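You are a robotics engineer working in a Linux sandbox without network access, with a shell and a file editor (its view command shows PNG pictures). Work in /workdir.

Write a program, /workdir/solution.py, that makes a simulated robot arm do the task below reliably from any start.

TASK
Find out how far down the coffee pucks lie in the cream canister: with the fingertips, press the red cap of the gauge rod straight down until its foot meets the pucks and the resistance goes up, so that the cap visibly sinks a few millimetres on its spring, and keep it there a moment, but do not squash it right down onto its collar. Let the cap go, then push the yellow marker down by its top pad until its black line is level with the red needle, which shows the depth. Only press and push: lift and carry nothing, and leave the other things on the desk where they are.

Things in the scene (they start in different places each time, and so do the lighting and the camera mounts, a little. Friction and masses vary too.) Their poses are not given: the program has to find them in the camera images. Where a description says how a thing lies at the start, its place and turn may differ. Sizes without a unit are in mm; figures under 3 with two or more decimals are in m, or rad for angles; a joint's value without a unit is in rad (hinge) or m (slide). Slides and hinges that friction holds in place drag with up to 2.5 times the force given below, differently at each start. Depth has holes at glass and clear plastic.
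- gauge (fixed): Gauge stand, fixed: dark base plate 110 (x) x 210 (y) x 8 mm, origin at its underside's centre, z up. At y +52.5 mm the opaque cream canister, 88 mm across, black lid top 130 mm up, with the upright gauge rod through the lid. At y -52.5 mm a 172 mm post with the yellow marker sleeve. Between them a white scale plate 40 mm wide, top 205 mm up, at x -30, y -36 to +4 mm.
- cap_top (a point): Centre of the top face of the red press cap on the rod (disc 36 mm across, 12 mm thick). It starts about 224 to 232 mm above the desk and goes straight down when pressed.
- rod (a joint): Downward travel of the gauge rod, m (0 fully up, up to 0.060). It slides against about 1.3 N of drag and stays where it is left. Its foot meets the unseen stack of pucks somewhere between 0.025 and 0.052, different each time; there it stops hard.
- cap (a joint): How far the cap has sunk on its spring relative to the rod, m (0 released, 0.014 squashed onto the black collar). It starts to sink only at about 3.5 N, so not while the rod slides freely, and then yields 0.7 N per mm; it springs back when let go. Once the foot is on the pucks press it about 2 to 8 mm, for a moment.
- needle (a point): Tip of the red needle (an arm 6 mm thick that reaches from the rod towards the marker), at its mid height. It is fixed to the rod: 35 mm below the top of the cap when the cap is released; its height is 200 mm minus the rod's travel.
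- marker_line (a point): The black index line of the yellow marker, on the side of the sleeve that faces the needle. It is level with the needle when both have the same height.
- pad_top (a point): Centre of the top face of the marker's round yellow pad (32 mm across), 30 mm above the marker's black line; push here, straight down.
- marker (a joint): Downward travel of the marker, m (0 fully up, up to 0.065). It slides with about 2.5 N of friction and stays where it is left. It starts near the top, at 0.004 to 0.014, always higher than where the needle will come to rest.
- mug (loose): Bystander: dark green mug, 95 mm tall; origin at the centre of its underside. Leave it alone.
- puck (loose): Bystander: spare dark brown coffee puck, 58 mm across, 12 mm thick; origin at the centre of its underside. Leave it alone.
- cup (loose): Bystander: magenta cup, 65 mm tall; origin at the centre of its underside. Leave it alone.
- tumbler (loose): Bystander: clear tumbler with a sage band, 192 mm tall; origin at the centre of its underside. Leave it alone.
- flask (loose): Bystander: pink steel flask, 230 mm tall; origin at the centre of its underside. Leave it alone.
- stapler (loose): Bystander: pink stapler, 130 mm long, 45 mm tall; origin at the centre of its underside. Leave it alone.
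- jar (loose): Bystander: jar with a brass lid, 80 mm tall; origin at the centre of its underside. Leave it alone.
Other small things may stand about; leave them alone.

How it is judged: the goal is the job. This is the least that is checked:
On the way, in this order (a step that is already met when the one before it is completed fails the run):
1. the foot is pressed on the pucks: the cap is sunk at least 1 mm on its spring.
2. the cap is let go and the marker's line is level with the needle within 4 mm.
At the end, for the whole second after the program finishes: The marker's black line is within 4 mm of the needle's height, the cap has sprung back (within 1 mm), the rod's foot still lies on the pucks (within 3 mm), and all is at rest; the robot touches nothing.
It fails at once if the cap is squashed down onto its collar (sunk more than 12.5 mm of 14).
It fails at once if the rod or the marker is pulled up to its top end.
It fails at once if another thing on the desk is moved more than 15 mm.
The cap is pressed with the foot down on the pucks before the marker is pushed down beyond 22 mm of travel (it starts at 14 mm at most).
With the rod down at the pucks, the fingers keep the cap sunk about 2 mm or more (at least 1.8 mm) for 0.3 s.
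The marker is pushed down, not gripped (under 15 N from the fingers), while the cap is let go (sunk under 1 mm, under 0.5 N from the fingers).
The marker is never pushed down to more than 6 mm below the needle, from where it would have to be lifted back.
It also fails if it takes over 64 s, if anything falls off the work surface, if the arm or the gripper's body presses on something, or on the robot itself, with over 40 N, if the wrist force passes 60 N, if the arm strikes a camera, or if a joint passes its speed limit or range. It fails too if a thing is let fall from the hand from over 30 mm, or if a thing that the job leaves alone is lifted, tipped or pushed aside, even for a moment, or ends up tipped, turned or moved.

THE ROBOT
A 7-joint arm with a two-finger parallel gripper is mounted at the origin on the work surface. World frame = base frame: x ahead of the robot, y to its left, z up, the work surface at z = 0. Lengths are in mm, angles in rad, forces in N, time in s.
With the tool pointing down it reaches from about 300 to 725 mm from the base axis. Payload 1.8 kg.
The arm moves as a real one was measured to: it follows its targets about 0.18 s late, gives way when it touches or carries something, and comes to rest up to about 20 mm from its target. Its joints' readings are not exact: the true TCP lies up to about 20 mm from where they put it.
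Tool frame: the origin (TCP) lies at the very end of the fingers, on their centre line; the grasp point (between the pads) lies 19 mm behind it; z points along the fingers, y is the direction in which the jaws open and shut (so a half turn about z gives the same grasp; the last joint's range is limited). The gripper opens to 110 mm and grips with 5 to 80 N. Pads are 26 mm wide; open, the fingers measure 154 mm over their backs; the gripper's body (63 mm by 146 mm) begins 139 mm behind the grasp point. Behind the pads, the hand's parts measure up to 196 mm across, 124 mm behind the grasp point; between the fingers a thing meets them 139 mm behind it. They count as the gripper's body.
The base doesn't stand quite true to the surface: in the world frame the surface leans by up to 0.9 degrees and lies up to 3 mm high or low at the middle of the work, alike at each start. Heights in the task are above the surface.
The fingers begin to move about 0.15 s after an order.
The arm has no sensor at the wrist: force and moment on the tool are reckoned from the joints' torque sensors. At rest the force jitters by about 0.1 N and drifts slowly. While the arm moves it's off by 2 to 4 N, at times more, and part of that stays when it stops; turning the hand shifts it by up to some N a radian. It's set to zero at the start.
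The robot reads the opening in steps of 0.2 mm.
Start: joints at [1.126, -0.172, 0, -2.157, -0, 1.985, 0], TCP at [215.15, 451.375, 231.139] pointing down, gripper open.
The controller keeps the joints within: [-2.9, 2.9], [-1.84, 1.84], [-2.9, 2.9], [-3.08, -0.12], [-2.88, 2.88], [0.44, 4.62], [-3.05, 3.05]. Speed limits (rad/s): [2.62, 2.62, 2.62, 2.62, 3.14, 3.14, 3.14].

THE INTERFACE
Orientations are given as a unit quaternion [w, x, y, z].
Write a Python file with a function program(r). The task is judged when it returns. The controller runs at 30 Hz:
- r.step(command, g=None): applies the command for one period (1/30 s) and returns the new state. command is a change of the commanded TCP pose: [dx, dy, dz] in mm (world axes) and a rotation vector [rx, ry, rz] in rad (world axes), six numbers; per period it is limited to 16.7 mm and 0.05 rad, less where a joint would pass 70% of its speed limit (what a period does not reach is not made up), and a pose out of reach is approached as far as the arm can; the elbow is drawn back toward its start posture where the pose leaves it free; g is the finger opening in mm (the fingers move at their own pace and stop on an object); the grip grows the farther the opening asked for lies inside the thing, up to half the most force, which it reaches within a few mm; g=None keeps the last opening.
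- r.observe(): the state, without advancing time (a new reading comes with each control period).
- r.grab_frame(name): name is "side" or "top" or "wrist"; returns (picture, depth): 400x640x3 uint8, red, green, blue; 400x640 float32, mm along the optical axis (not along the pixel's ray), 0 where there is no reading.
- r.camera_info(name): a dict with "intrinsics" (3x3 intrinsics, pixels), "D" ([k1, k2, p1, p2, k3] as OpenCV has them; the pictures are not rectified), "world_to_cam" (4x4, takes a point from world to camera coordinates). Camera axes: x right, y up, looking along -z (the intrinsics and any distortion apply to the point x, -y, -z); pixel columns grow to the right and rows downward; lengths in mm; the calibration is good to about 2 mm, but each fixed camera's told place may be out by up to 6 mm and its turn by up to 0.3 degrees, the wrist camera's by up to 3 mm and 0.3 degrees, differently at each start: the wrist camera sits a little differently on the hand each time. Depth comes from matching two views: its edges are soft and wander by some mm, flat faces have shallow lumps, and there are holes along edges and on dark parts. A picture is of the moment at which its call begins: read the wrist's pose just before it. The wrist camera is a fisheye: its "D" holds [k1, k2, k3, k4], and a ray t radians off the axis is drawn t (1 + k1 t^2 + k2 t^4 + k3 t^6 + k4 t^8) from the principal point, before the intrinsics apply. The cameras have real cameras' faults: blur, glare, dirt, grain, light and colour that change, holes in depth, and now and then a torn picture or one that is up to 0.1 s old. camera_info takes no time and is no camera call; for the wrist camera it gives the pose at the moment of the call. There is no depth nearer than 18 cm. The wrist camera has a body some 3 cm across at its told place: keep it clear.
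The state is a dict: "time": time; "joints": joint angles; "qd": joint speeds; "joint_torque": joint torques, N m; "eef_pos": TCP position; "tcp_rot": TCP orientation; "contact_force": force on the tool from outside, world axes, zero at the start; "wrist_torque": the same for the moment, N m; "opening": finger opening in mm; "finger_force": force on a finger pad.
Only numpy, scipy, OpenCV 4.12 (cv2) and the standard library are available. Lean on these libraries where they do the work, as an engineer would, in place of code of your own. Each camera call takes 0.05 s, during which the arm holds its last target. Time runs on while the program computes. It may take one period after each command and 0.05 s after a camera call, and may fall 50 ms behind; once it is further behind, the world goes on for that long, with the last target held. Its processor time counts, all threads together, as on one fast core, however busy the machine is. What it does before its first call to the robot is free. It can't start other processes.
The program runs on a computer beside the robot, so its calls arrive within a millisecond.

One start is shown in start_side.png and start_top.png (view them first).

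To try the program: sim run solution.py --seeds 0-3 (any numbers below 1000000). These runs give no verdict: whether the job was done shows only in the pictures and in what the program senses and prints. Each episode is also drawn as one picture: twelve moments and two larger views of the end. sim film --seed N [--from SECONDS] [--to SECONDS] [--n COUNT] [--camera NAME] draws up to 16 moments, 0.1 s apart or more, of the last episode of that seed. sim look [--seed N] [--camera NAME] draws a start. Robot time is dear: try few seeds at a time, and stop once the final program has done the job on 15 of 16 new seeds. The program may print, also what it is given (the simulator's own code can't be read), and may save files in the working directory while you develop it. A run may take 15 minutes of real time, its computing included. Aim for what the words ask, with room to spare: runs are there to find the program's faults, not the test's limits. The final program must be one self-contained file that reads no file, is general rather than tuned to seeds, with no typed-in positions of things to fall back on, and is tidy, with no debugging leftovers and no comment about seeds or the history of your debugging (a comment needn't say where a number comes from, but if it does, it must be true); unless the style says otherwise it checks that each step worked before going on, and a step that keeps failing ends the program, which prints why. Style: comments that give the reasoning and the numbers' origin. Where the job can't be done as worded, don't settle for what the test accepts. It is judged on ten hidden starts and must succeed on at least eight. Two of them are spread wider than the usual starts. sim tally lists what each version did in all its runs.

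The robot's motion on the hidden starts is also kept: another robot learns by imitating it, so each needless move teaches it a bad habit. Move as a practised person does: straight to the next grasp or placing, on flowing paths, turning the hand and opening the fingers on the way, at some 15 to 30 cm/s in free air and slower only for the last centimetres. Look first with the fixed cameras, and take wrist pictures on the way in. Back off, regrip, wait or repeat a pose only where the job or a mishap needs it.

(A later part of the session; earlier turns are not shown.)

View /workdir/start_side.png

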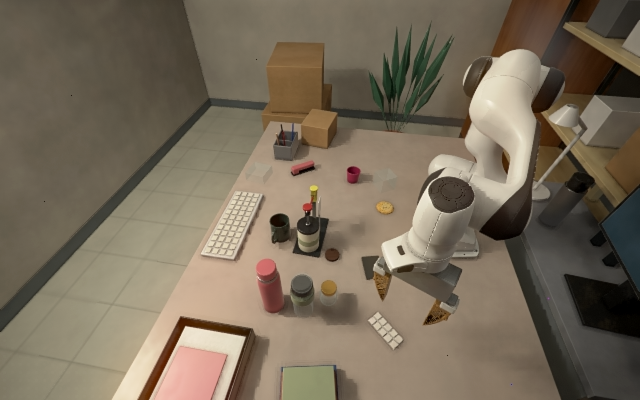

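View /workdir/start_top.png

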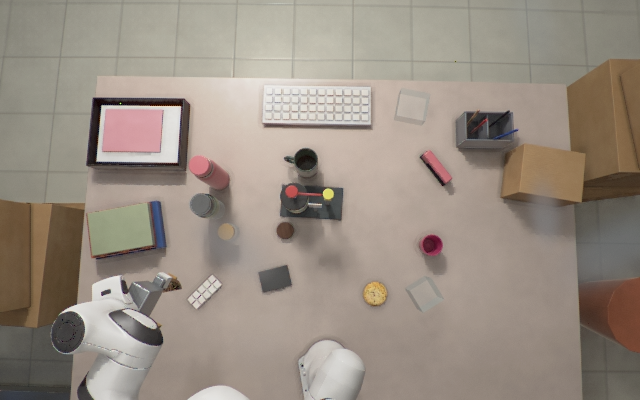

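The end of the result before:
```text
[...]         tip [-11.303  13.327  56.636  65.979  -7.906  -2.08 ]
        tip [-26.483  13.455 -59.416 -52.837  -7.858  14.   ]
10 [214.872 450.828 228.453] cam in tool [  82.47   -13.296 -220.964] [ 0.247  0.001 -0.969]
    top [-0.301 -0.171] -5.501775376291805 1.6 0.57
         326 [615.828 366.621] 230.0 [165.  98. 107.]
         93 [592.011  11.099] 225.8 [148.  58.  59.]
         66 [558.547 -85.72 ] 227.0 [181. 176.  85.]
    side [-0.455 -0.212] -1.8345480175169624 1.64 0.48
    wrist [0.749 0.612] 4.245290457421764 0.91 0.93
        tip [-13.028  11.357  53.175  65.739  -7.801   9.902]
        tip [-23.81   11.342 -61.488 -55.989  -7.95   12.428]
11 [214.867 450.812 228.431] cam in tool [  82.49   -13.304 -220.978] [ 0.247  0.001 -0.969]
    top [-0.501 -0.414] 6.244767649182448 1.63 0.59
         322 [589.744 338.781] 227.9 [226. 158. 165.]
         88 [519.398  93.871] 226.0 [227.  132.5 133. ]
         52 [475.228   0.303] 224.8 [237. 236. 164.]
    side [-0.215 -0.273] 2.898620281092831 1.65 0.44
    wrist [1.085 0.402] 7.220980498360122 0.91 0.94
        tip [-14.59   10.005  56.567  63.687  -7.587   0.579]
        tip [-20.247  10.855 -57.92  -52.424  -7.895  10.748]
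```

```bash
cd /workdir; cat per.py > exp1.py; cat >> exp1.py <<'E'
import pickle,os
def program(r):
    log=[];frames=[]
    info=r.camera_info('top'); im,z=r.grab_frame('top'); l=Lens(info);P=cloud(l,info,z)
    m=(z>0)&(P[...,0]>250)&(P[...,0]<750)&(abs(P[...,1])<400)
    c,_,_=plane(P[m][::7]); h=P[...,2]-P[...,:2]@c[:2]-c[2]
    k,lab,st,ce=cv2.connectedComponentsWithStats((m&(h>208)&(h<245)).astype('u1'))
    B=[(P[lab==j].mean(0),np.median(im[lab==j],0)) for j in range(1,k) if 35<st[j,4]<150]
    B=[b for b in B if b[0][1]<280]; B.sort(key=lambda b:b[1][1]/b[1][0]); cap,pad=B[0][0],B[-1][0]
    d=cap-pad; yaw=np.arctan2(d[1],d[0])-np.pi/2
    wl=Lens(r.camera_info('wrist'))
    s=r.observe(); cmd=np.array([215.15,451.375,231.139]); ph=['go']
    def step(p,rot=(0,0,0),g=None):
        nonlocal s
        dd=p-cmd; s=r.step(np.r_[dd,rot],g); cmd[:]=p; log.append(dict(s,cmd=cmd.copy(),ph=ph[0]))
    def grab():
        o=r.observe();i=r.camera_info('wrist');f=r.grab_frame('wrist');frames.append((o,i,f,ph[0],cmd.copy()));return i,f
    def mj(t): return t**3*(10-15*t+6*t*t)
    def line(p,T,every=0):
        a=cmd.copy();n=int(T*30)
        for i in range(1,n+1):
            step(a+(p-a)*mj(i/n))
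            if every and i%every==0: grab()
    def wait(T):
        for _ in range(int(T*30)): step(cmd.copy())
    def see(nom):
        i,(im,z)=grab();P=cloud(wl,i,z);f=im.astype(float)
        col=(f[...,0]>1.8*f[...,1]) if nom is cap else ((f[...,1]>1.5*f[...,2])&(f[...,1]>.78*f[...,0]))
        m=(z>0)&col&(np.linalg.norm(P[...,:2]-nom[:2],axis=-1)<45)&(abs(P[...,2]-nom[2])<25)
        Q=P[m];Q=Q[Q[:,2]>np.percentile(Q[:,2],80)-4];return np.r_[Q[:,:2].mean(0),np.median(Q[:,2])]
    a=cmd.copy(); e=cap+[0,0,70]; n=75; dy=yaw-1.126
    C=np.array([a,a+[0,0,130],e+[0,0,50],e]);pu=0
    for i in range(1,n+1):
        u=mj(i/n);w=np.array([(1-u)**3,3*u*(1-u)**2,3*u*u*(1-u),u**3]);step(w@C,(0,0,dy*(u-pu)),0);pu=u
        if i>40 and i%8==0: grab()
    ph[0]='hover';wait(1.0)
    c2=see(cap);p2=see(pad);print('top',cap,pad,'wrist',c2,p2,'err',s['eef_pos']-cmd)
    line(c2+[0,0,15]-(s['eef_pos']-cmd),1.0,10);wait(.7);grab();print('err',s['eef_pos']-cmd,s['eef_pos']-c2,s['contact_force'])
    ph[0]='press';f0=s['contact_force'][2]
    for i in range(200):
        step(cmd+[0,0,-.7])
        if i%4==0:grab()
        if s['contact_force'][2]-f0>7.5 or s['eef_pos'][2]<c2[2]-62:break
    ph[0]='hold'
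    for i in range(4): wait(.2);grab()
    zb=s['eef_pos'][2]
    ph[0]='up';line(np.r_[cmd[:2],c2[2]+35],1.5,5)
    ph[0]='over';line(cmd+np.r_[p2[:2]-s['eef_pos'][:2],0],1.0,8);wait(.5);grab()
    ph[0]='push';f0=s['contact_force'][2]
    for i in range(200):
        step(cmd+[0,0,-.7])
        if i%4==0:grab()
        if s['contact_force'][2]-f0>14 or s['eef_pos'][2]<zb+2:break
    ph[0]='hold2'
    for i in range(4): wait(.2);grab()
    ph[0]='up2';line(cmd+[0,0,70],1.2,6);wait(.5);grab()
    pickle.dump((log,frames,cap,pad,c2,p2),open('/workdir/data/exp1_%d.pkl'%round(cap[1]),'wb'))
E
sim run exp1.py --seeds 0-1; ls pics data
```

```text
seed 0: stopped at 22.48 s: the program stopped with an error, or used up its computing time (22.48 s)
  peaks (forces smoothed over 0.04 s; joint_speed as a share of its limit): {'wrist_N': 7.6, 'joint_speed': 0.24}
  printed:
    Traceback (most recent call last):
      File "/workdir/exp1.py", line 80, in program
        pickle.dump((log,frames,cap,pad,c2,p2),open('/workdir/data/exp1_%d.pkl'%round(cap[1]),'wb'))
        ~~~~~~~~~~~^^^^^^^^^^^^^^^^^^^^^^^^^^^^^^^^^^^^^^^^^^^^^^^^^^^^^^^^^^^^^^^^^^^^^^^^^^^^^^^^^
    OSError: [Errno 27] File too large
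    top [494.46263959  74.71858209 227.09852645] [453.6033047  -21.97966794 231.0946195 ] wrist [501.81473887  65.31246138 233.2270086 ] [458.5111939  -29.23973104 237.63222642] err [-8.7238902  -0.37753032 -4.21931826]
    err [-5.40193473  0.74904416 -2.53985119] [ 3.32195546  1.12657449 16.67946707] [ 5.04424556 -9.36382283 -1.31584561]
seed 1: stopped at 22.33 s: the program stopped with an error, or used up its computing time (22.33 s)
  peaks (forces smoothed over 0.04 s; joint_speed as a share of its limit): {'wrist_N': 7.73, 'joint_speed': 0.21}
  printed:
    Traceback (most recent call last):
      File "/workdir/exp1.py", line 80, in program
        pickle.dump((log,frames,cap,pad,c2,p2),open('/workdir/data/exp1_%d.pkl'%round(cap[1]),'wb'))
        ~~~~~~~~~~~^^^^^^^^^^^^^^^^^^^^^^^^^^^^^^^^^^^^^^^^^^^^^^^^^^^^^^^^^^^^^^^^^^^^^^^^^^^^^^^^^
    OSError: [Errno 27] File too large
    top [592.62655546  82.92465198 222.22044366] [633.2373431  -13.32597357 220.79324817] wrist [603.58584395  66.77658901 236.08517815] [646.09772881 -28.95952984 236.85721823] err [-26.81344331  16.50683677  -7.61701529]
    err [-27.15419552  17.67825607  -7.42240433] [-0.34075221  1.1714193  15.19461096] [-3.70126716 -0.07534002  1.63702269]
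seed 0 drawn, picture: /workdir/pics/film_14_0.png
seed 1 drawn, picture: /workdir/pics/film_14_1.png
2 run
data:
exp1_75.pkl
exp1_83.pkl
start0.pkl
start1.pkl
start10.pkl
start11.pkl
start2.pkl
start3.pkl
start4.pkl
start5.pkl
start6.pkl
start7.pkl
start8.pkl
start9.pkl

pics:
all_side.png
all_top.png
film_14_0.png
film_14_1.png
w.png
```

View /workdir/pics/film_14_0.png

```bash
cd /workdir; ls -la data; df -h .
```

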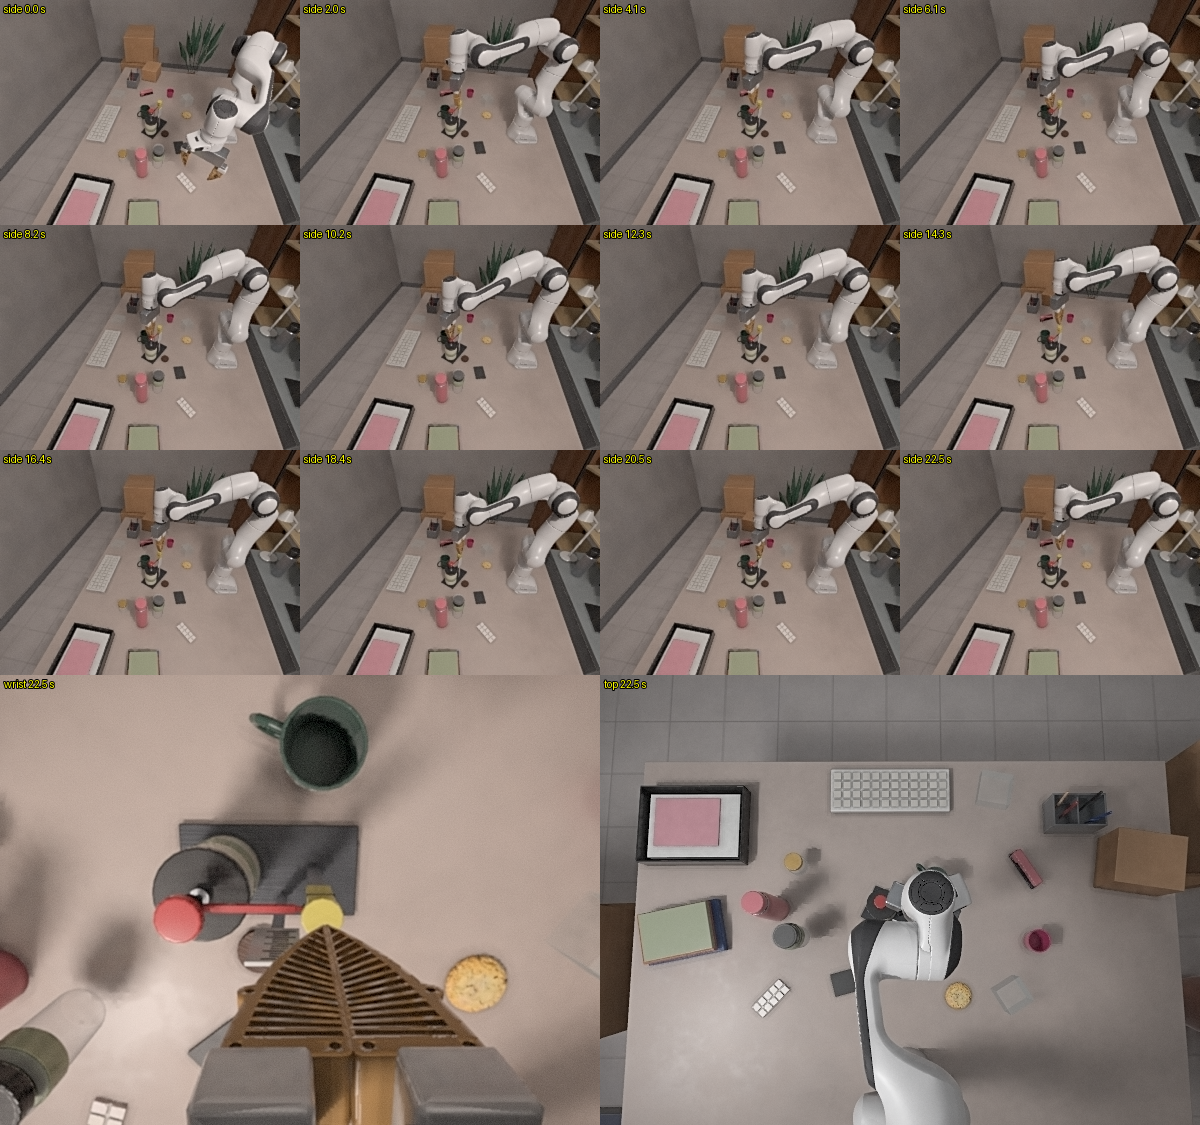

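```text
total 320152
drwxr-xr-x 2 agent agent     4096 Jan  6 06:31 .
drwxr-xr-x 4 agent agent     4096 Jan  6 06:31 ..
-rw-r--r-- 1 agent agent 67108864 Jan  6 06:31 exp1_75.pkl
-rw-r--r-- 1 agent agent 67108864 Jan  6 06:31 exp1_83.pkl
-rw-r--r-- 1 agent agent 16130804 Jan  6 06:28 start0.pkl
-rw-r--r-- 1 agent agent 16130804 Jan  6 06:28 start1.pkl
-rw-r--r-- 1 agent agent 16130804 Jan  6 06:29 start10.pkl
-rw-r--r-- 1 agent agent 16130804 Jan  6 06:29 start11.pkl
-rw-r--r-- 1 agent agent 16130804 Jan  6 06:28 start2.pkl
-rw-r--r-- 1 agent agent 16130804 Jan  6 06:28 start3.pkl
-rw-r--r-- 1 agent agent 16130804 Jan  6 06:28 start4.pkl
-rw-r--r-- 1 agent agent 16130804 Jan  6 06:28 start5.pkl
-rw-r--r-- 1 agent agent 16130804 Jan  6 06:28 start6.pkl
-rw-r--r-- 1 agent agent 16130804 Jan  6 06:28 start7.pkl
-rw-r--r-- 1 agent agent 16130804 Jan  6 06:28 start8.pkl
-rw-r--r-- 1 agent agent 16130804 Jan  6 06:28 start9.pkl
Filesystem      Size  Used Avail Use% Mounted on
/dev/vda        252G  2.6G   79G   4% /
```

```bash
cd /workdir; cat > salv.py <<'E'
import pickle,numpy as np
for n in (75,83):
    u=pickle._Unpickler(open(f'data/exp1_{n}.pkl','rb'))
    try:u.load()
    except Exception as e: print(repr(e))
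    v=list(u.memo.values())
    log=[x for x in v if isinstance(x,dict) and 'ph' in x]
    fr=[x for x in v if isinstance(x,tuple) and len(x)==5 and isinstance(x[3],str) and isinstance(x[0],dict)]
    print(len(log),len(fr),[f[3] for f in fr][-1],fr[-1][0]['time'])
    pickle.dump((log,fr),open(f'data/e{n}.pkl','wb'))
    from scipy.spatial.transform import Rotation as Ro
    np.set_printoptions(precision=1,suppress=True,linewidth=160)
    for s in log[::6]:
        R=Ro.from_quat(s['tcp_rot'],scalar_first=True).as_matrix()
        print('%.2f'%s['time'],s['ph'],s['cmd'],s['eef_pos'],s['eef_pos']-s['cmd'],'F',s['contact_force'],'tilt',np.degrees(R[:2,2]),round(s['opening']))
E
python3 salv.py
```

```text
EOFError()
541 37 hold 10.85
0.08 go [215.2 451.4 231.1] [214.9 450.9 228.5] [-0.3 -0.5 -2.7] F [-0.  -0.1  0.1] tilt [-0.1 -0.3] 111
0.28 go [215.2 451.3 233.9] [214.9 450.8 228.5] [-0.3 -0.5 -5.4] F [ 0.  -0.2  0.1] tilt [-0.1 -0.3] 91
0.48 go [216.4 449.7 245.9] [214.9 450.9 228.5] [ -1.5   1.2 -17.4] F [ 0.  -0.3 -0.5] tilt [-0.1 -0.3] 12
0.68 go [224.1 439.3 268.1] [216.8 451.9 234.8] [ -7.3  12.5 -33.3] F [-0.3  0.5 -1.6] tilt [-0.  -0.1] 0
0.88 go [246.9 408.6 295. ] [225.4 442.2 256.4] [-21.5  33.6 -38.5] F [-0.   0.7 -0.2] tilt [-0.1 -0.2] 0
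1.08 go [290.3 350.  318.1] [250.4 411.2 285.8] [-40.   61.2 -32.3] F [ 0.6  0.7 -0.5] tilt [-0.5 -0. ] 0
1.28 go [349.6 270.1 331.1] [300.2 350.2 311.8] [-49.3  80.1 -19.3] F [ 2.1 -0.6  1.3] tilt [-0.4  0.1] 0
1.48 go [410.2 188.3 332.2] [362.9 267.8 326. ] [-47.3  79.4  -6.2] F [ 4.6 -2.9 -0.3] tilt [-0.1  0.5] 0
1.73 go [456.9 125.3 324.6] [423.6 164.4 323.5] [-33.4  39.   -1.1] F [ 7.3 -6.3 -1.5] tilt [-0.4  0.9] 0
1.93 go [483.   90.1 313.6] [450.1 117.8 317.6] [-32.9  27.6   4. ] F [ 7.  -6.1 -0.8] tilt [-0.6  1. ] 0
2.18 go [492.6  77.3 304.1] [474.6  87.5 304.5] [-18.   10.2   0.4] F [ 6.5 -6.6 -2.3] tilt [-0.5  0.1] 0
2.43 go [494.4  74.8 298.6] [484.1  75.5 294.4] [-10.3   0.6  -4.3] F [ 5.3 -8.1 -2. ] tilt [-0.6 -0.5] 0
2.68 go [494.5  74.7 297.1] [485.8  73.8 292.4] [-8.6 -0.9 -4.7] F [ 6.2 -8.6 -1.8] tilt [-0.6 -0.8] 0
2.88 hover [494.5  74.7 297.1] [485.9  74.2 292.6] [-8.6 -0.5 -4.5] F [ 6.1 -8.9 -1.8] tilt [-0.5 -0.8] 0
3.08 hover [494.5  74.7 297.1] [485.8  74.1 292.8] [-8.6 -0.6 -4.3] F [ 6.7 -8.8 -2. ] tilt [-0.5 -0.8] 0
3.28 hover [494.5  74.7 297.1] [485.8  74.1 292.8] [-8.7 -0.6 -4.3] F [ 6.5 -8.9 -1.7] tilt [-0.5 -0.8] 0
3.48 hover [494.5  74.7 297.1] [485.8  74.2 292.9] [-8.7 -0.5 -4.2] F [ 6.3 -8.9 -1.6] tilt [-0.5 -0.8] 0
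3.68 hover [494.5  74.7 297.1] [485.8  74.3 292.8] [-8.7 -0.4 -4.3] F [ 6.3 -8.7 -1.8] tilt [-0.5 -0.9] 0
3.98 hover [494.8  74.5 296.2] [485.8  74.3 292.9] [-9.  -0.2 -3.4] F [ 6.2 -8.9 -1.8] tilt [-0.5 -0.9] 0
4.18 hover [497.8  72.8 287.7] [486.7  74.2 292.2] [-11.1   1.3   4.5] F [ 5.9 -8.6 -1.7] tilt [-0.5 -0.9] 0
4.43 hover [503.5  69.6 272. ] [492.5  72.6 284.9] [-11.1   3.   13. ] F [ 6.  -8.4 -2. ] tilt [-0.4 -1. ] 0
4.68 hover [508.6  66.8 257.9] [500.2  69.3 266.1] [-8.4  2.5  8.2] F [ 5.2 -9.3 -1.3] tilt [-0.4 -1.1] 0
4.88 hover [510.5  65.7 252.6] [503.7  67.1 254. ] [-6.8  1.4  1.4] F [ 5.5 -9.3 -1.4] tilt [-0.6 -1.2] 0
5.13 hover [510.5  65.7 252.4] [505.1  66.1 249.6] [-5.5  0.4 -2.8] F [ 5.1 -9.4 -1.3] tilt [-0.7 -1.2] 0
5.33 hover [510.5  65.7 252.4] [505.2  66.4 249.8] [-5.4  0.7 -2.7] F [ 5.1 -9.3 -1.4] tilt [-0.6 -1.2] 0
5.53 hover [510.5  65.7 252.4] [505.1  66.5 249.9] [-5.4  0.8 -2.6] F [ 5.2 -9.4 -1.3] tilt [-0.6 -1.2] 0
5.78 press [510.5  65.7 251.7] [505.1  66.4 250. ] [-5.4  0.8 -1.8] F [ 5.1 -9.4 -1.3] tilt [-0.6 -1.2] 0
6.08 press [510.5  65.7 247.5] [505.3  66.5 249.1] [-5.2  0.9  1.5] F [ 5.2 -8.8 -1.7] tilt [-0.6 -1.2] 0
6.33 press [510.5  65.7 243.3] [504.9  66.5 245.4] [-5.6  0.8  2.1] F [ 5.8 -8.8 -1.7] tilt [-0.6 -1.1] 0
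6.63 press [510.5  65.7 239.1] [504.9  66.5 240.6] [-5.7  0.8  1.5] F [ 5.7 -8.7 -1.1] tilt [-0.6 -1.1] 0
6.88 press [510.5  65.7 234.9] [504.9  66.5 236.9] [-5.7  0.8  1.9] F [ 5.4 -7.9 -1.4] tilt [-0.6 -1.1] 0
7.18 press [510.5  65.7 230.7] [505.   66.5 233.3] [-5.6  0.8  2.5] F [ 4.4 -7.9  0.6] tilt [-0.5 -1.1] 0
7.43 press [510.5  65.7 226.5] [505.   66.5 231.6] [-5.6  0.9  5.1] F [ 4.9 -8.7  0.6] tilt [-0.5 -1.1] 0
7.73 press [510.5  65.7 222.3] [505.   66.6 227.4] [-5.6  0.9  5. ] F [ 6.1 -7.7  0.2] tilt [-0.4 -1.1] 0
7.98 press [510.5  65.7 218.1] [505.   66.5 223.5] [-5.5  0.8  5.3] F [ 6.5 -8.1  0.6] tilt [-0.4 -1.1] 0
8.28 press [510.5  65.7 213.9] [505.   66.6 218.8] [-5.5  0.9  4.9] F [ 6.2 -8.1  1.2] tilt [-0.4 -1.1] 0
8.53 press [510.5  65.7 209.7] [505.   66.6 215.1] [-5.5  0.9  5.3] F [ 6.3 -8.3  1.6] tilt [-0.4 -1.1] 0
8.83 press [510.5  65.7 205.5] [505.   66.6 210.5] [-5.5  1.   4.9] F [ 5.9 -8.4  1.4] tilt [-0.4 -1.1] 0
9.08 press [510.5  65.7 201.3] [505.1  66.6 206.7] [-5.5  0.9  5.3] F [ 4.9 -9.3  1.7] tilt [-0.4 -1.1] 0
9.38 press [510.5  65.7 197.1] [505.1  66.6 205.2] [-5.4  0.9  8. ] F [ 4.9 -9.1  3.9] tilt [-0.3 -1.1] 0
9.63 press [510.5  65.7 192.9] [505.2  66.7 203.4] [-5.4  1.  10.5] F [ 4.4 -9.6  5. ] tilt [-0.2 -1.1] 0
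9.93 hold [510.5  65.7 189.4] [505.2  66.7 201.2] [-5.4  1.  11.8] F [  4.  -10.5   7.2] tilt [-0.1 -1.1] 0
10.18 hold [510.5  65.7 189.4] [505.2  66.7 200.5] [-5.4  1.  11. ] F [  3.9 -10.5   7.6] tilt [-0.1 -1.1] 0
10.43 hold [510.5  65.7 189.4] [505.2  66.7 200.5] [-5.4  1.  11.1] F [  3.9 -10.6   7.6] tilt [-0.1 -1.1] 0
10.68 hold [510.5  65.7 189.4] [505.1  66.7 200.4] [-5.4  1.  11. ] F [  4.  -10.4   7.6] tilt [-0.1 -1.1] 0
10.93 up [510.5  65.7 189.5] [505.2  66.7 200.5] [-5.3  1.  11.1] F [  3.9 -10.5   7.6] tilt [-0.1 -1.1] 0
11.18 up [510.5  65.7 191.8] [505.2  66.7 200.5] [-5.4  1.   8.8] F [  3.9 -10.4   7.6] tilt [-0.1 -1.1] 0
11.43 up [510.5  65.7 201.2] [505.1  66.7 200.5] [-5.4  1.  -0.7] F [  3.9 -10.3   7.6] tilt [-0.1 -1.1] 0
11.68 up [510.5  65.7 217.5] [505.6  66.7 203.2] [ -4.9   1.1 -14.3] F [  3.1 -10.2   5.1] tilt [ 0.1 -1. ] 0
11.93 up [510.5  65.7 237. ] [508.7  67.2 212.2] [ -1.8   1.5 -24.7] F [ 7.4 -9.4 -1. ] tilt [ 0.4 -1. ] 0
12.23 up [510.5  65.7 254.2] [510.6  67.3 231.7] [  0.    1.6 -22.5] F [ 6.5 -9.1 -1.1] tilt [ 0.3 -1. ] 0
12.48 up [510.5  65.7 264.9] [510.8  67.3 248. ] [  0.3   1.6 -16.9] F [ 6.4 -8.5 -0.1] tilt [ 0.4 -1. ] 0
12.73 up [510.5  65.7 268.2] [511.2  67.4 256.1] [  0.6   1.7 -12. ] F [ 6.4 -8.2 -0.6] tilt [ 0.4 -1. ] 0
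12.98 over [509.5  63.8 268.2] [511.3  67.4 257.6] [  1.8   3.6 -10.6] F [ 6.9 -8.2 -0.6] tilt [ 0.4 -1. ] 0
13.23 over [499.5  45.4 268.2] [510.2  62.7 258.2] [ 10.8  17.3 -10.1] F [ 6.9 -8.4 -0.7] tilt [ 0.2 -1. ] 0
13.43 over [480.9  11.3 268.2] [505.4  47.2 260.7] [24.6 35.8 -7.5] F [ 4.9 -7.1 -0.4] tilt [-0. -1.] 0
13.68 over [464.2 -19.2 268.2] [487.1  10.1 262.5] [22.9 29.3 -5.7] F [ 6.  -9.9 -0.9] tilt [-0.2 -0.4] 0
13.93 over [457.9 -30.7 268.2] [468.7 -17.9 263.7] [10.8 12.8 -4.5] F [ 4.7 -9.5 -0.4] tilt [-0.1  0.3] 0
14.13 over [457.8 -31.  268.2] [462.5 -23.  263.7] [ 4.8  7.9 -4.6] F [ 4.8 -8.  -0.3] tilt [-0.1  0.4] 0
14.33 over [457.8 -31.  268.2] [461.5 -22.9 262.8] [ 3.7  8.  -5.4] F [ 4.8 -7.9 -0.2] tilt [-0.2  0.4] 0
14.58 push [457.8 -31.  267.5] [461.3 -23.3 262.7] [ 3.6  7.6 -4.8] F [ 5.  -8.1 -0.4] tilt [-0.2  0.4] 0
14.88 push [457.8 -31.  263.3] [460.  -23.8 261.3] [ 2.2  7.1 -2. ] F [ 5.4 -8.7 -0.4] tilt [-0.4  0.3] 0
15.13 push [457.8 -31.  259.1] [457.1 -24.1 257.9] [-0.6  6.8 -1.2] F [ 4.7 -8.8  0. ] tilt [-0.8  0.2] 0
15.43 push [457.8 -31.  254.9] [454.8 -24.5 254.1] [-3.   6.4 -0.9] F [ 5.  -9.7 -0.5] tilt [-1.1  0.1] 0
15.68 push [457.8 -31.  250.7] [454.3 -24.8 250.5] [-3.4  6.2 -0.2] F [ 6.  -9.4 -0.6] tilt [-1.1  0.1] 0
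15.98 push [457.8 -31.  246.5] [453.9 -25.2 246.2] [-3.8  5.8 -0.3] F [ 5.6 -8.3 -1. ] tilt [-1. -0.] 0
16.23 push [457.8 -31.  242.3] [453.5 -25.4 242.7] [-4.2  5.6  0.4] F [ 5.5 -8.4 -0.4] tilt [-1.  -0.1] 0
16.53 push [457.8 -31.  238.1] [453.2 -25.8 238.5] [-4.6  5.2  0.4] F [ 5.4 -8.4  0.7] tilt [-0.9 -0.1] 0
16.78 push [457.8 -31.  233.9] [453.3 -25.7 238.2] [-4.4  5.3  4.3] F [ 4.7 -8.2  2.1] tilt [-0.9 -0.2] 0
17.08 push [457.8 -31.  229.7] [453.3 -25.7 234.7] [-4.5  5.2  5. ] F [ 5.3 -8.3  2.9] tilt [-0.8 -0.3] 0
17.33 push [457.8 -31.  225.5] [453.3 -25.7 231.3] [-4.5  5.3  5.8] F [ 5.4 -8.8  2.2] tilt [-0.6 -0.3] 0
17.63 push [457.8 -31.  221.3] [453.2 -25.7 227.4] [-4.5  5.2  6.1] F [ 4.8 -9.7  0.7] tilt [-0.5 -0.4] 0
17.88 push [457.8 -31.  217.1] [453.2 -25.7 224.2] [-4.5  5.3  7.1] F [ 4.6 -8.8  1. ] tilt [-0.4 -0.4] 0
18.18 push [457.8 -31.  212.9] [453.2 -25.7 220.3] [-4.5  5.3  7.4] F [ 5.8 -8.5  1.4] tilt [-0.2 -0.5] 0
18.43 push [457.8 -31.  208.7] [453.3 -25.7 216.7] [-4.5  5.3  8. ] F [ 5.5 -9.5  2.1] tilt [-0.2 -0.5] 0
18.73 push [457.8 -31.  204.5] [453.3 -25.7 212. ] [-4.5  5.3  7.4] F [ 5.4 -8.7  1.8] tilt [-0.2 -0.5] 0
18.98 push [457.8 -31.  200.3] [453.3 -25.7 208.2] [-4.5  5.3  7.8] F [ 6.2 -9.4  1.7] tilt [-0.2 -0.6] 0
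19.28 push [457.8 -31.  196.1] [453.3 -25.7 203.6] [-4.5  5.3  7.4] F [ 6.4 -8.5  1.6] tilt [-0.2 -0.6] 0
19.53 hold2 [457.8 -31.  194. ] [453.4 -25.7 199.8] [-4.4  5.3  5.8] F [ 6.6 -8.3  1.7] tilt [-0.2 -0.6] 0
19.78 hold2 [457.8 -31.  194. ] [453.4 -25.7 198.3] [-4.4  5.3  4.3] F [ 7.  -7.8  2.3] tilt [-0.3 -0.6] 0
20.03 hold2 [457.8 -31.  194. ] [453.3 -25.7 198.3] [-4.4  5.3  4.3] F [ 6.9 -7.9  2.2] tilt [-0.3 -0.6] 0
20.28 hold2 [457.8 -31.  194. ] [453.3 -25.7 198.3] [-4.4  5.3  4.3] F [ 6.7 -7.9  2.2] tilt [-0.3 -0.6] 0
20.53 up2 [457.8 -31.  194.4] [453.3 -25.7 198.3] [-4.4  5.3  4. ] F [ 7.  -7.8  2.1] tilt [-0.3 -0.6] 0
20.78 up2 [457.8 -31.  201.3] [453.3 -25.7 198.3] [-4.4  5.3 -3. ] F [ 6.9 -7.8  2. ] tilt [-0.3 -0.6] 0
21.03 up2 [457.8 -31.  218.3] [454.  -26.4 199.1] [ -3.7   4.6 -19.2] F [ 6.8 -8.7 -0.9] tilt [-0.2 -0.6] 0
21.28 up2 [457.8 -31.  239.8] [456.5 -28.4 211. ] [ -1.2   2.6 -28.8] F [ 6.4 -7.9 -0.2] tilt [-0.1 -0.7] 0
21.53 up2 [457.8 -31.  256.8] [457.4 -28.4 234.1] [ -0.4   2.5 -22.7] F [ 5.9 -7.6 -1. ] tilt [ 0.1 -0.7] 0
21.78 up2 [457.8 -31.  263.7] [457.5 -28.5 249.9] [ -0.2   2.5 -13.8] F [ 7.  -7.4 -1.4] tilt [ 0.2 -0.7] 0
22.03 up2 [457.8 -31.  264. ] [457.9 -28.6 253.9] [  0.2   2.4 -10.1] F [ 6.5 -7.8 -0.9] tilt [ 0.2 -0.7] 0
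22.23 up2 [457.8 -31.  264. ] [457.8 -28.6 253.9] [  0.    2.3 -10.2] F [ 6.4 -7.8 -1.2] tilt [ 0.2 -0.8] 0
22.43 up2 [457.8 -31.  264. ] [457.7 -28.7 253.8] [ -0.    2.3 -10.2] F [ 6.6 -7.6 -1.1] tilt [ 0.2 -0.8] 0
EOFError()
538 37 up 10.9167
0.08 go [215.2 451.4 231.1] [214.9 450.8 228.5] [-0.3 -0.6 -2.7] F [-0.1  0.1 -0. ] tilt [-0.1 -0.3] 111
0.28 go [215.2 451.3 233.9] [214.9 450.8 228.5] [-0.3 -0.5 -5.4] F [-0.  0.  0.] tilt [-0.1 -0.3] 91
0.48 go [216.9 449.7 245.8] [214.9 450.8 228.5] [ -2.    1.1 -17.3] F [-0.  -0.  -0.2] tilt [-0.1 -0.3] 12
0.68 go [227.2 439.6 267.9] [217.  452.  234.9] [-10.2  12.4 -33.1] F [ 0.3  0.7 -1.2] tilt [-0.  -0.1] 0
0.88 go [258.1 409.5 294.4] [228.3 442.6 256.4] [-29.8  33.1 -38. ] F [-1.7  2.6 -0.9] tilt [-0.2 -0.1] 0
1.08 go [316.8 352.2 316.8] [262.  412.  285.4] [-54.8  59.8 -31.4] F [-1.4  1.3  0.9] tilt [-0.4  0.2] 0
1.28 go [396.8 274.1 328.7] [325.4 352.7 309.5] [-71.4  78.7 -19.3] F [-1.1  1.4  1.3] tilt [-0.   0.3] 0
1.48 go [478.8 194.1 328.8] [397.7 277.9 321.1] [-81.1  83.8  -7.7] F [-0.9 -0.7  1.9] tilt [0.2 1. ] 0
1.73 go [541.9 132.4 320.4] [477.7 184.8 320.9] [-64.2  52.4   0.5] F [-1.5 -0.9  0.9] tilt [0.5 1. ] 0
1.93 go [577.2  98.  308.9] [520.5 136.  311.2] [-56.7  38.    2.3] F [-1.6 -1.1  0.6] tilt [ 0.2 -0.1] 0
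2.18 go [590.1  85.4 299.2] [552.1 108.1 297.3] [-37.9  22.7  -1.9] F [-3.7 -0.9 -1.7] tilt [-0.4 -0.7] 0
2.43 go [592.5  83.  293.8] [564.1  98.4 287.9] [-28.4  15.4  -5.8] F [-3.4  0.9 -0.9] tilt [-0.6 -0.8] 0
2.68 go [592.6  82.9 292.2] [565.7  97.3 285.5] [-26.9  14.3  -6.7] F [-4.   1.1 -1.1] tilt [-0.7 -0.8] 0
2.88 hover [592.6  82.9 292.2] [565.8  98.2 285.4] [-26.8  15.3  -6.9] F [-4.4  1.4 -1.1] tilt [-0.7 -0.7] 0
3.08 hover [592.6  82.9 292.2] [565.8  98.6 285.2] [-26.8  15.7  -7. ] F [-4.5  1.2 -1. ] tilt [-0.7 -0.7] 0
3.28 hover [592.6  82.9 292.2] [565.8  98.7 285. ] [-26.8  15.8  -7.3] F [-4.4  1.4 -1.1] tilt [-0.7 -0.6] 0
3.48 hover [592.6  82.9 292.2] [565.8  99.1 284.8] [-26.8  16.2  -7.4] F [-4.5  1.5 -0.9] tilt [-0.7 -0.5] 0
3.68 hover [592.6  82.9 292.2] [565.8  99.4 284.7] [-26.8  16.5  -7.6] F [-4.2  1.6 -1.2] tilt [-0.7 -0.5] 0
3.98 hover [593.4  82.3 291.6] [565.8  99.7 284.4] [-27.6  17.4  -7.1] F [-4.4  1.9 -1.3] tilt [-0.8 -0.4] 0
4.18 hover [600.6  76.1 285.2] [566.6  98.9 284.3] [-33.9  22.9  -0.9] F [-4.5  2.  -1.2] tilt [-0.7 -0.4] 0
4.43 hover [613.9  64.6 273.4] [573.4  91.2 277.8] [-40.5  26.6   4.4] F [-5.6  1.1 -1.7] tilt [-0.5 -0.5] 0
4.68 hover [625.8  54.2 262.8] [588.2  76.7 263.4] [-37.6  22.4   0.6] F [-4.5 -0.1 -0.6] tilt [-0.5 -0.9] 0
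4.88 hover [630.3  50.4 258.8] [597.5  68.3 253.7] [-32.8  18.   -5.1] F [-3.1 -0.3  0.9] tilt [-0.6 -1. ] 0
5.13 hover [630.4  50.3 258.7] [602.3  65.6 250.2] [-28.1  15.3  -8.5] F [-3.2 -0.3  1. ] tilt [-0.7 -1.1] 0
5.33 hover [630.4  50.3 258.7] [603.1  67.1 251.3] [-27.3  16.8  -7.4] F [-3.5  0.5  1.4] tilt [-0.6 -0.9] 0
5.53 hover [630.4  50.3 258.7] [603.3  67.7 251.4] [-27.1  17.4  -7.3] F [-3.4  0.   1.7] tilt [-0.6 -0.8] 0
5.78 press [630.4  50.3 258. ] [603.2  68.1 251.2] [-27.2  17.8  -6.8] F [-3.7 -0.2  1.6] tilt [-0.6 -0.7] 0
6.08 press [630.4  50.3 253.8] [603.2  68.6 250.8] [-27.2  18.3  -3. ] F [-3.8 -0.2  1.9] tilt [-0.6 -0.6] 0
6.33 press [630.4  50.3 249.6] [604.2  68.9 248.3] [-26.2  18.7  -1.3] F [-5.   0.5  1.4] tilt [-0.7 -0.6] 0
6.63 press [630.4  50.3 245.4] [606.1  69.3 244.3] [-24.3  19.1  -1.1] F [-3.7  0.5  1.2] tilt [-0.7 -0.5] 0
6.88 press [630.4  50.3 241.2] [607.4  69.6 241.4] [-23.   19.3   0.2] F [-3.6  0.9  1.3] tilt [-0.7 -0.5] 0
7.18 press [630.4  50.3 237. ] [607.9  70.  236.8] [-22.5  19.7  -0.2] F [-3.5  0.2  0.9] tilt [-0.7 -0.4] 0
7.43 press [630.4  50.3 232.8] [608.   70.1 233.9] [-22.4  19.8   1.1] F [-4.  -0.2  2.5] tilt [-0.7 -0.4] 0
7.73 press [630.4  50.3 228.6] [607.9  70.1 230.5] [-22.5  19.8   1.9] F [-3.5 -0.3  2.5] tilt [-0.6 -0.3] 0
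7.98 press [630.4  50.3 224.4] [607.9  70.1 226.8] [-22.5  19.8   2.4] F [-2.9 -1.2  3. ] tilt [-0.6 -0.2] 0
8.28 press [630.4  50.3 220.2] [608.   70.2 222.1] [-22.4  19.9   1.9] F [-3.3 -0.8  3.2] tilt [-0.6 -0.2] 0
8.53 press [630.4  50.3 216. ] [608.   70.2 218.3] [-22.4  20.    2.3] F [-3.7 -0.8  3. ] tilt [-0.6 -0.1] 0
8.83 press [630.4  50.3 211.8] [608.   70.3 213.7] [-22.4  20.    1.9] F [-4.1 -0.7  3. ] tilt [-0.6 -0.1] 0
9.08 press [630.4  50.3 207.6] [608.1  70.2 212.8] [-22.3  20.    5.2] F [-4.9 -0.9  5.7] tilt [-0.6 -0.1] 0
9.38 press [630.4  50.3 203.4] [608.1  70.3 210.6] [-22.3  20.    7.2] F [-5.5 -0.8  7. ] tilt [-0.6 -0. ] 0
9.63 press [630.4  50.3 199.2] [608.2  70.3 208.8] [-22.2  20.1   9.6] F [-5.5 -0.8  8.5] tilt [-0.5  0. ] 0
9.88 hold [630.4  50.3 197.8] [608.2  70.4 207.1] [-22.2  20.1   9.3] F [-6.1 -1.   9.4] tilt [-0.5  0.1] 0
10.13 hold [630.4  50.3 197.8] [608.2  70.3 206.9] [-22.2  20.    9.1] F [-6.4 -1.2  9.6] tilt [-0.4  0.1] 0
10.38 hold [630.4  50.3 197.8] [608.2  70.3 206.9] [-22.2  20.1   9.1] F [-6.2 -1.3  9.5] tilt [-0.4  0.1] 0
10.63 hold [630.4  50.3 197.8] [608.2  70.3 206.8] [-22.2  20.1   9. ] F [-6.1 -1.2  9.5] tilt [-0.5  0.2] 0
10.88 up [630.4  50.3 198.3] [608.2  70.3 206.8] [-22.2  20.1   8.6] F [-5.9 -1.4  9.6] tilt [-0.5  0.2] 0
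11.13 up [630.4  50.3 203.4] [608.2  70.4 206.8] [-22.2  20.1   3.4] F [-5.9 -1.4  9.6] tilt [-0.5  0.2] 0
11.43 up [630.4  50.3 215.7] [608.5  70.4 208.6] [-21.9  20.2  -7.1] F [-6.7 -1.7  7.6] tilt [-0.3  0.3] 0
11.68 up [630.4  50.3 232.9] [610.   71.4 215. ] [-20.4  21.1 -18. ] F [-3.6 -1.3  0.8] tilt [0.1 0.4] 0
11.93 up [630.4  50.3 250.6] [611.7  73.9 225.6] [-18.7  23.6 -25. ] F [-3.3 -1.5 -0.2] tilt [0.2 0.4] 0
12.18 up [630.4  50.3 263.9] [612.7  74.  242.5] [-17.7  23.7 -21.4] F [-2.9 -1.5 -0.3] tilt [0.2 0.5] 0
12.43 up [630.4  50.3 270.2] [613.   73.9 254.8] [-17.4  23.6 -15.4] F [-4.  -1.5  1.3] tilt [0.3 0.5] 0
12.73 over [630.4  50.2 271.1] [613.3  74.1 259.7] [-17.1  23.9 -11.4] F [-4.2 -0.2  2.1] tilt [0.3 0.5] 0
12.93 over [633.2  41.3 271.1] [613.2  73.7 259.8] [-20.   32.3 -11.2] F [-4.2  0.3  1.6] tilt [0.3 0.5] 0
13.18 over [642.8  11.5 271.1] [615.1  62.2 261.1] [-27.7  50.8 -10. ] F [-4.7  0.2  0.9] tilt [0.3 0.5] 0
13.43 over [654.7 -25.8 271.1] [622.9  24.9 264.4] [-31.8  50.7  -6.7] F [-3.  -0.3  1.4] tilt [0.6 0.4] 0
13.68 over [662.1 -49.1 271.1] [633.9 -15.3 263.8] [-28.2  33.8  -7.3] F [-2.9 -0.3 -0. ] tilt [0.6 0. ] 0
13.88 over [663.3 -52.7 271.1] [639.9 -31.3 262.4] [-23.4  21.4  -8.7] F [-2.8  0.5 -1.8] tilt [ 0.5 -0.1] 0
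14.08 over [663.3 -52.7 271.1] [641.8 -32.6 262.4] [-21.5  20.1  -8.6] F [-3.2  1.1 -1.6] tilt [ 0.4 -0.2] 0
14.28 over [663.3 -52.7 271.1] [641.9 -32.6 263.3] [-21.3  20.2  -7.8] F [-3.3  1.3 -1.5] tilt [ 0.4 -0.2] 0
14.58 push [663.3 -52.7 268.3] [642.  -31.7 263.3] [-21.3  21.   -5. ] F [-3.6  1.3 -1.7] tilt [ 0.4 -0.1] 0
14.88 push [663.3 -52.7 264.1] [641.7 -31.1 260.6] [-21.5  21.6  -3.5] F [-3.4  1.6 -1.4] tilt [ 0.2 -0.1] 0
15.13 push [663.3 -52.7 259.9] [641.3 -31.1 257.3] [-21.9  21.7  -2.6] F [-3.8  0.3 -0.5] tilt [-0.1 -0.1] 0
15.43 push [663.3 -52.7 255.7] [641.  -30.9 254. ] [-22.3  21.9  -1.7] F [-3.4  0.3 -0.7] tilt [-0.4 -0. ] 0
15.68 push [663.3 -52.7 251.5] [640.6 -30.8 251.1] [-22.7  22.   -0.4] F [-3.8 -0.  -1.3] tilt [-0.6  0. ] 0
15.98 push [663.3 -52.7 247.3] [640.9 -30.7 246.9] [-22.4  22.1  -0.4] F [-5.  -0.  -1.4] tilt [-0.7  0.1] 0
16.23 push [663.3 -52.7 243.1] [640.9 -30.5 243. ] [-22.3  22.2  -0.1] F [-5.2 -0.6 -0.4] tilt [-0.7  0.1] 0
16.53 push [663.3 -52.7 238.9] [641.  -30.4 238.5] [-22.3  22.3  -0.4] F [-5.1 -0.3 -0.3] tilt [-0.7  0.1] 0
16.78 push [663.3 -52.7 234.7] [640.9 -30.2 234.6] [-22.3  22.5  -0. ] F [-5.4 -0.9  0.1] tilt [-0.7  0.2] 0
17.08 push [663.3 -52.7 230.5] [641.1 -30.2 233.9] [-22.2  22.6   3.4] F [-6.8 -0.7  4.4] tilt [-0.7  0.2] 0
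17.33 push [663.3 -52.7 226.3] [641.1 -30.2 233.7] [-22.2  22.5   7.4] F [-7.5 -0.5  6. ] tilt [-0.7  0.2] 0
17.63 push [663.3 -52.7 222.1] [641.1 -30.2 230.5] [-22.2  22.5   8.4] F [-7.1 -0.2  6.1] tilt [-0.7  0.3] 0
17.88 push [663.3 -52.7 217.9] [641.1 -30.2 226.9] [-22.2  22.5   9. ] F [-6.5  0.5  6.4] tilt [-0.6  0.3] 0
18.18 push [663.3 -52.7 213.7] [641.1 -30.2 222.7] [-22.1  22.6   9.1] F [-6.4 -0.1  6.7] tilt [-0.5  0.3] 0
18.43 push [663.3 -52.7 209.5] [641.1 -30.2 219.4] [-22.2  22.6   9.9] F [-6.6 -0.7  6.7] tilt [-0.5  0.3] 0
18.73 push [663.3 -52.7 205.3] [641.1 -30.1 215.4] [-22.1  22.6  10.1] F [-5.8 -1.3  6.4] tilt [-0.4  0.3] 0
18.98 push [663.3 -52.7 201.1] [641.1 -30.2 212.1] [-22.1  22.5  11. ] F [-5.  -1.9  6.7] tilt [-0.3  0.3] 0
19.28 push [663.3 -52.7 196.9] [641.1 -30.2 208. ] [-22.1  22.6  11.2] F [-4.6 -2.3  6.4] tilt [-0.2  0.3] 0
19.48 hold2 [663.3 -52.7 196.9] [641.2 -30.2 205.5] [-22.1  22.6   8.7] F [-4.1 -2.7  6. ] tilt [-0.2  0.4] 0
19.73 hold2 [663.3 -52.7 196.9] [641.1 -30.2 205. ] [-22.1  22.6   8.1] F [-4.4 -2.7  6.1] tilt [-0.2  0.4] 0
19.98 hold2 [663.3 -52.7 196.9] [641.2 -30.2 205. ] [-22.1  22.5   8.1] F [-4.3 -2.7  6.1] tilt [-0.2  0.4] 0
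20.23 hold2 [663.3 -52.7 196.9] [641.1 -30.1 205. ] [-22.1  22.6   8.1] F [-4.3 -2.7  5.9] tilt [-0.2  0.4] 0
20.48 up2 [663.3 -52.7 199.4] [641.1 -30.2 205. ] [-22.1  22.6   5.7] F [-4.4 -2.8  6. ] tilt [-0.2  0.4] 0
20.73 up2 [663.3 -52.7 211.6] [641.1 -30.2 205.1] [-22.1  22.6  -6.5] F [-4.4 -3.   5.9] tilt [-0.2  0.4] 0
20.98 up2 [663.3 -52.7 231.9] [642.4 -29.9 206.6] [-20.9  22.8 -25.3] F [-3.2 -2.4 -0.3] tilt [-0.1  0.4] 0
21.23 up2 [663.3 -52.7 252.2] [645.4 -28.8 222. ] [-17.9  24.  -30.2] F [-2.3 -1.8 -0.8] tilt [0.2 0.4] 0
21.48 up2 [663.3 -52.7 264.4] [645.8 -28.8 243.9] [-17.5  23.9 -20.5] F [-4.1 -0.4  0.6] tilt [0.3 0.5] 0
21.73 up2 [663.3 -52.7 266.9] [646.1 -28.9 255.2] [-17.1  23.8 -11.7] F [-3.4 -0.5  0.7] tilt [0.4 0.5] 0
21.98 up2 [663.3 -52.7 266.9] [646.  -28.8 256.5] [-17.2  23.9 -10.4] F [-3.3 -0.2  0.3] tilt [0.4 0.5] 0
22.18 up2 [663.3 -52.7 266.9] [646.  -28.8 256.5] [-17.3  24.  -10.4] F [-3.1 -0.1  0.4] tilt [0.4 0.5] 0
```

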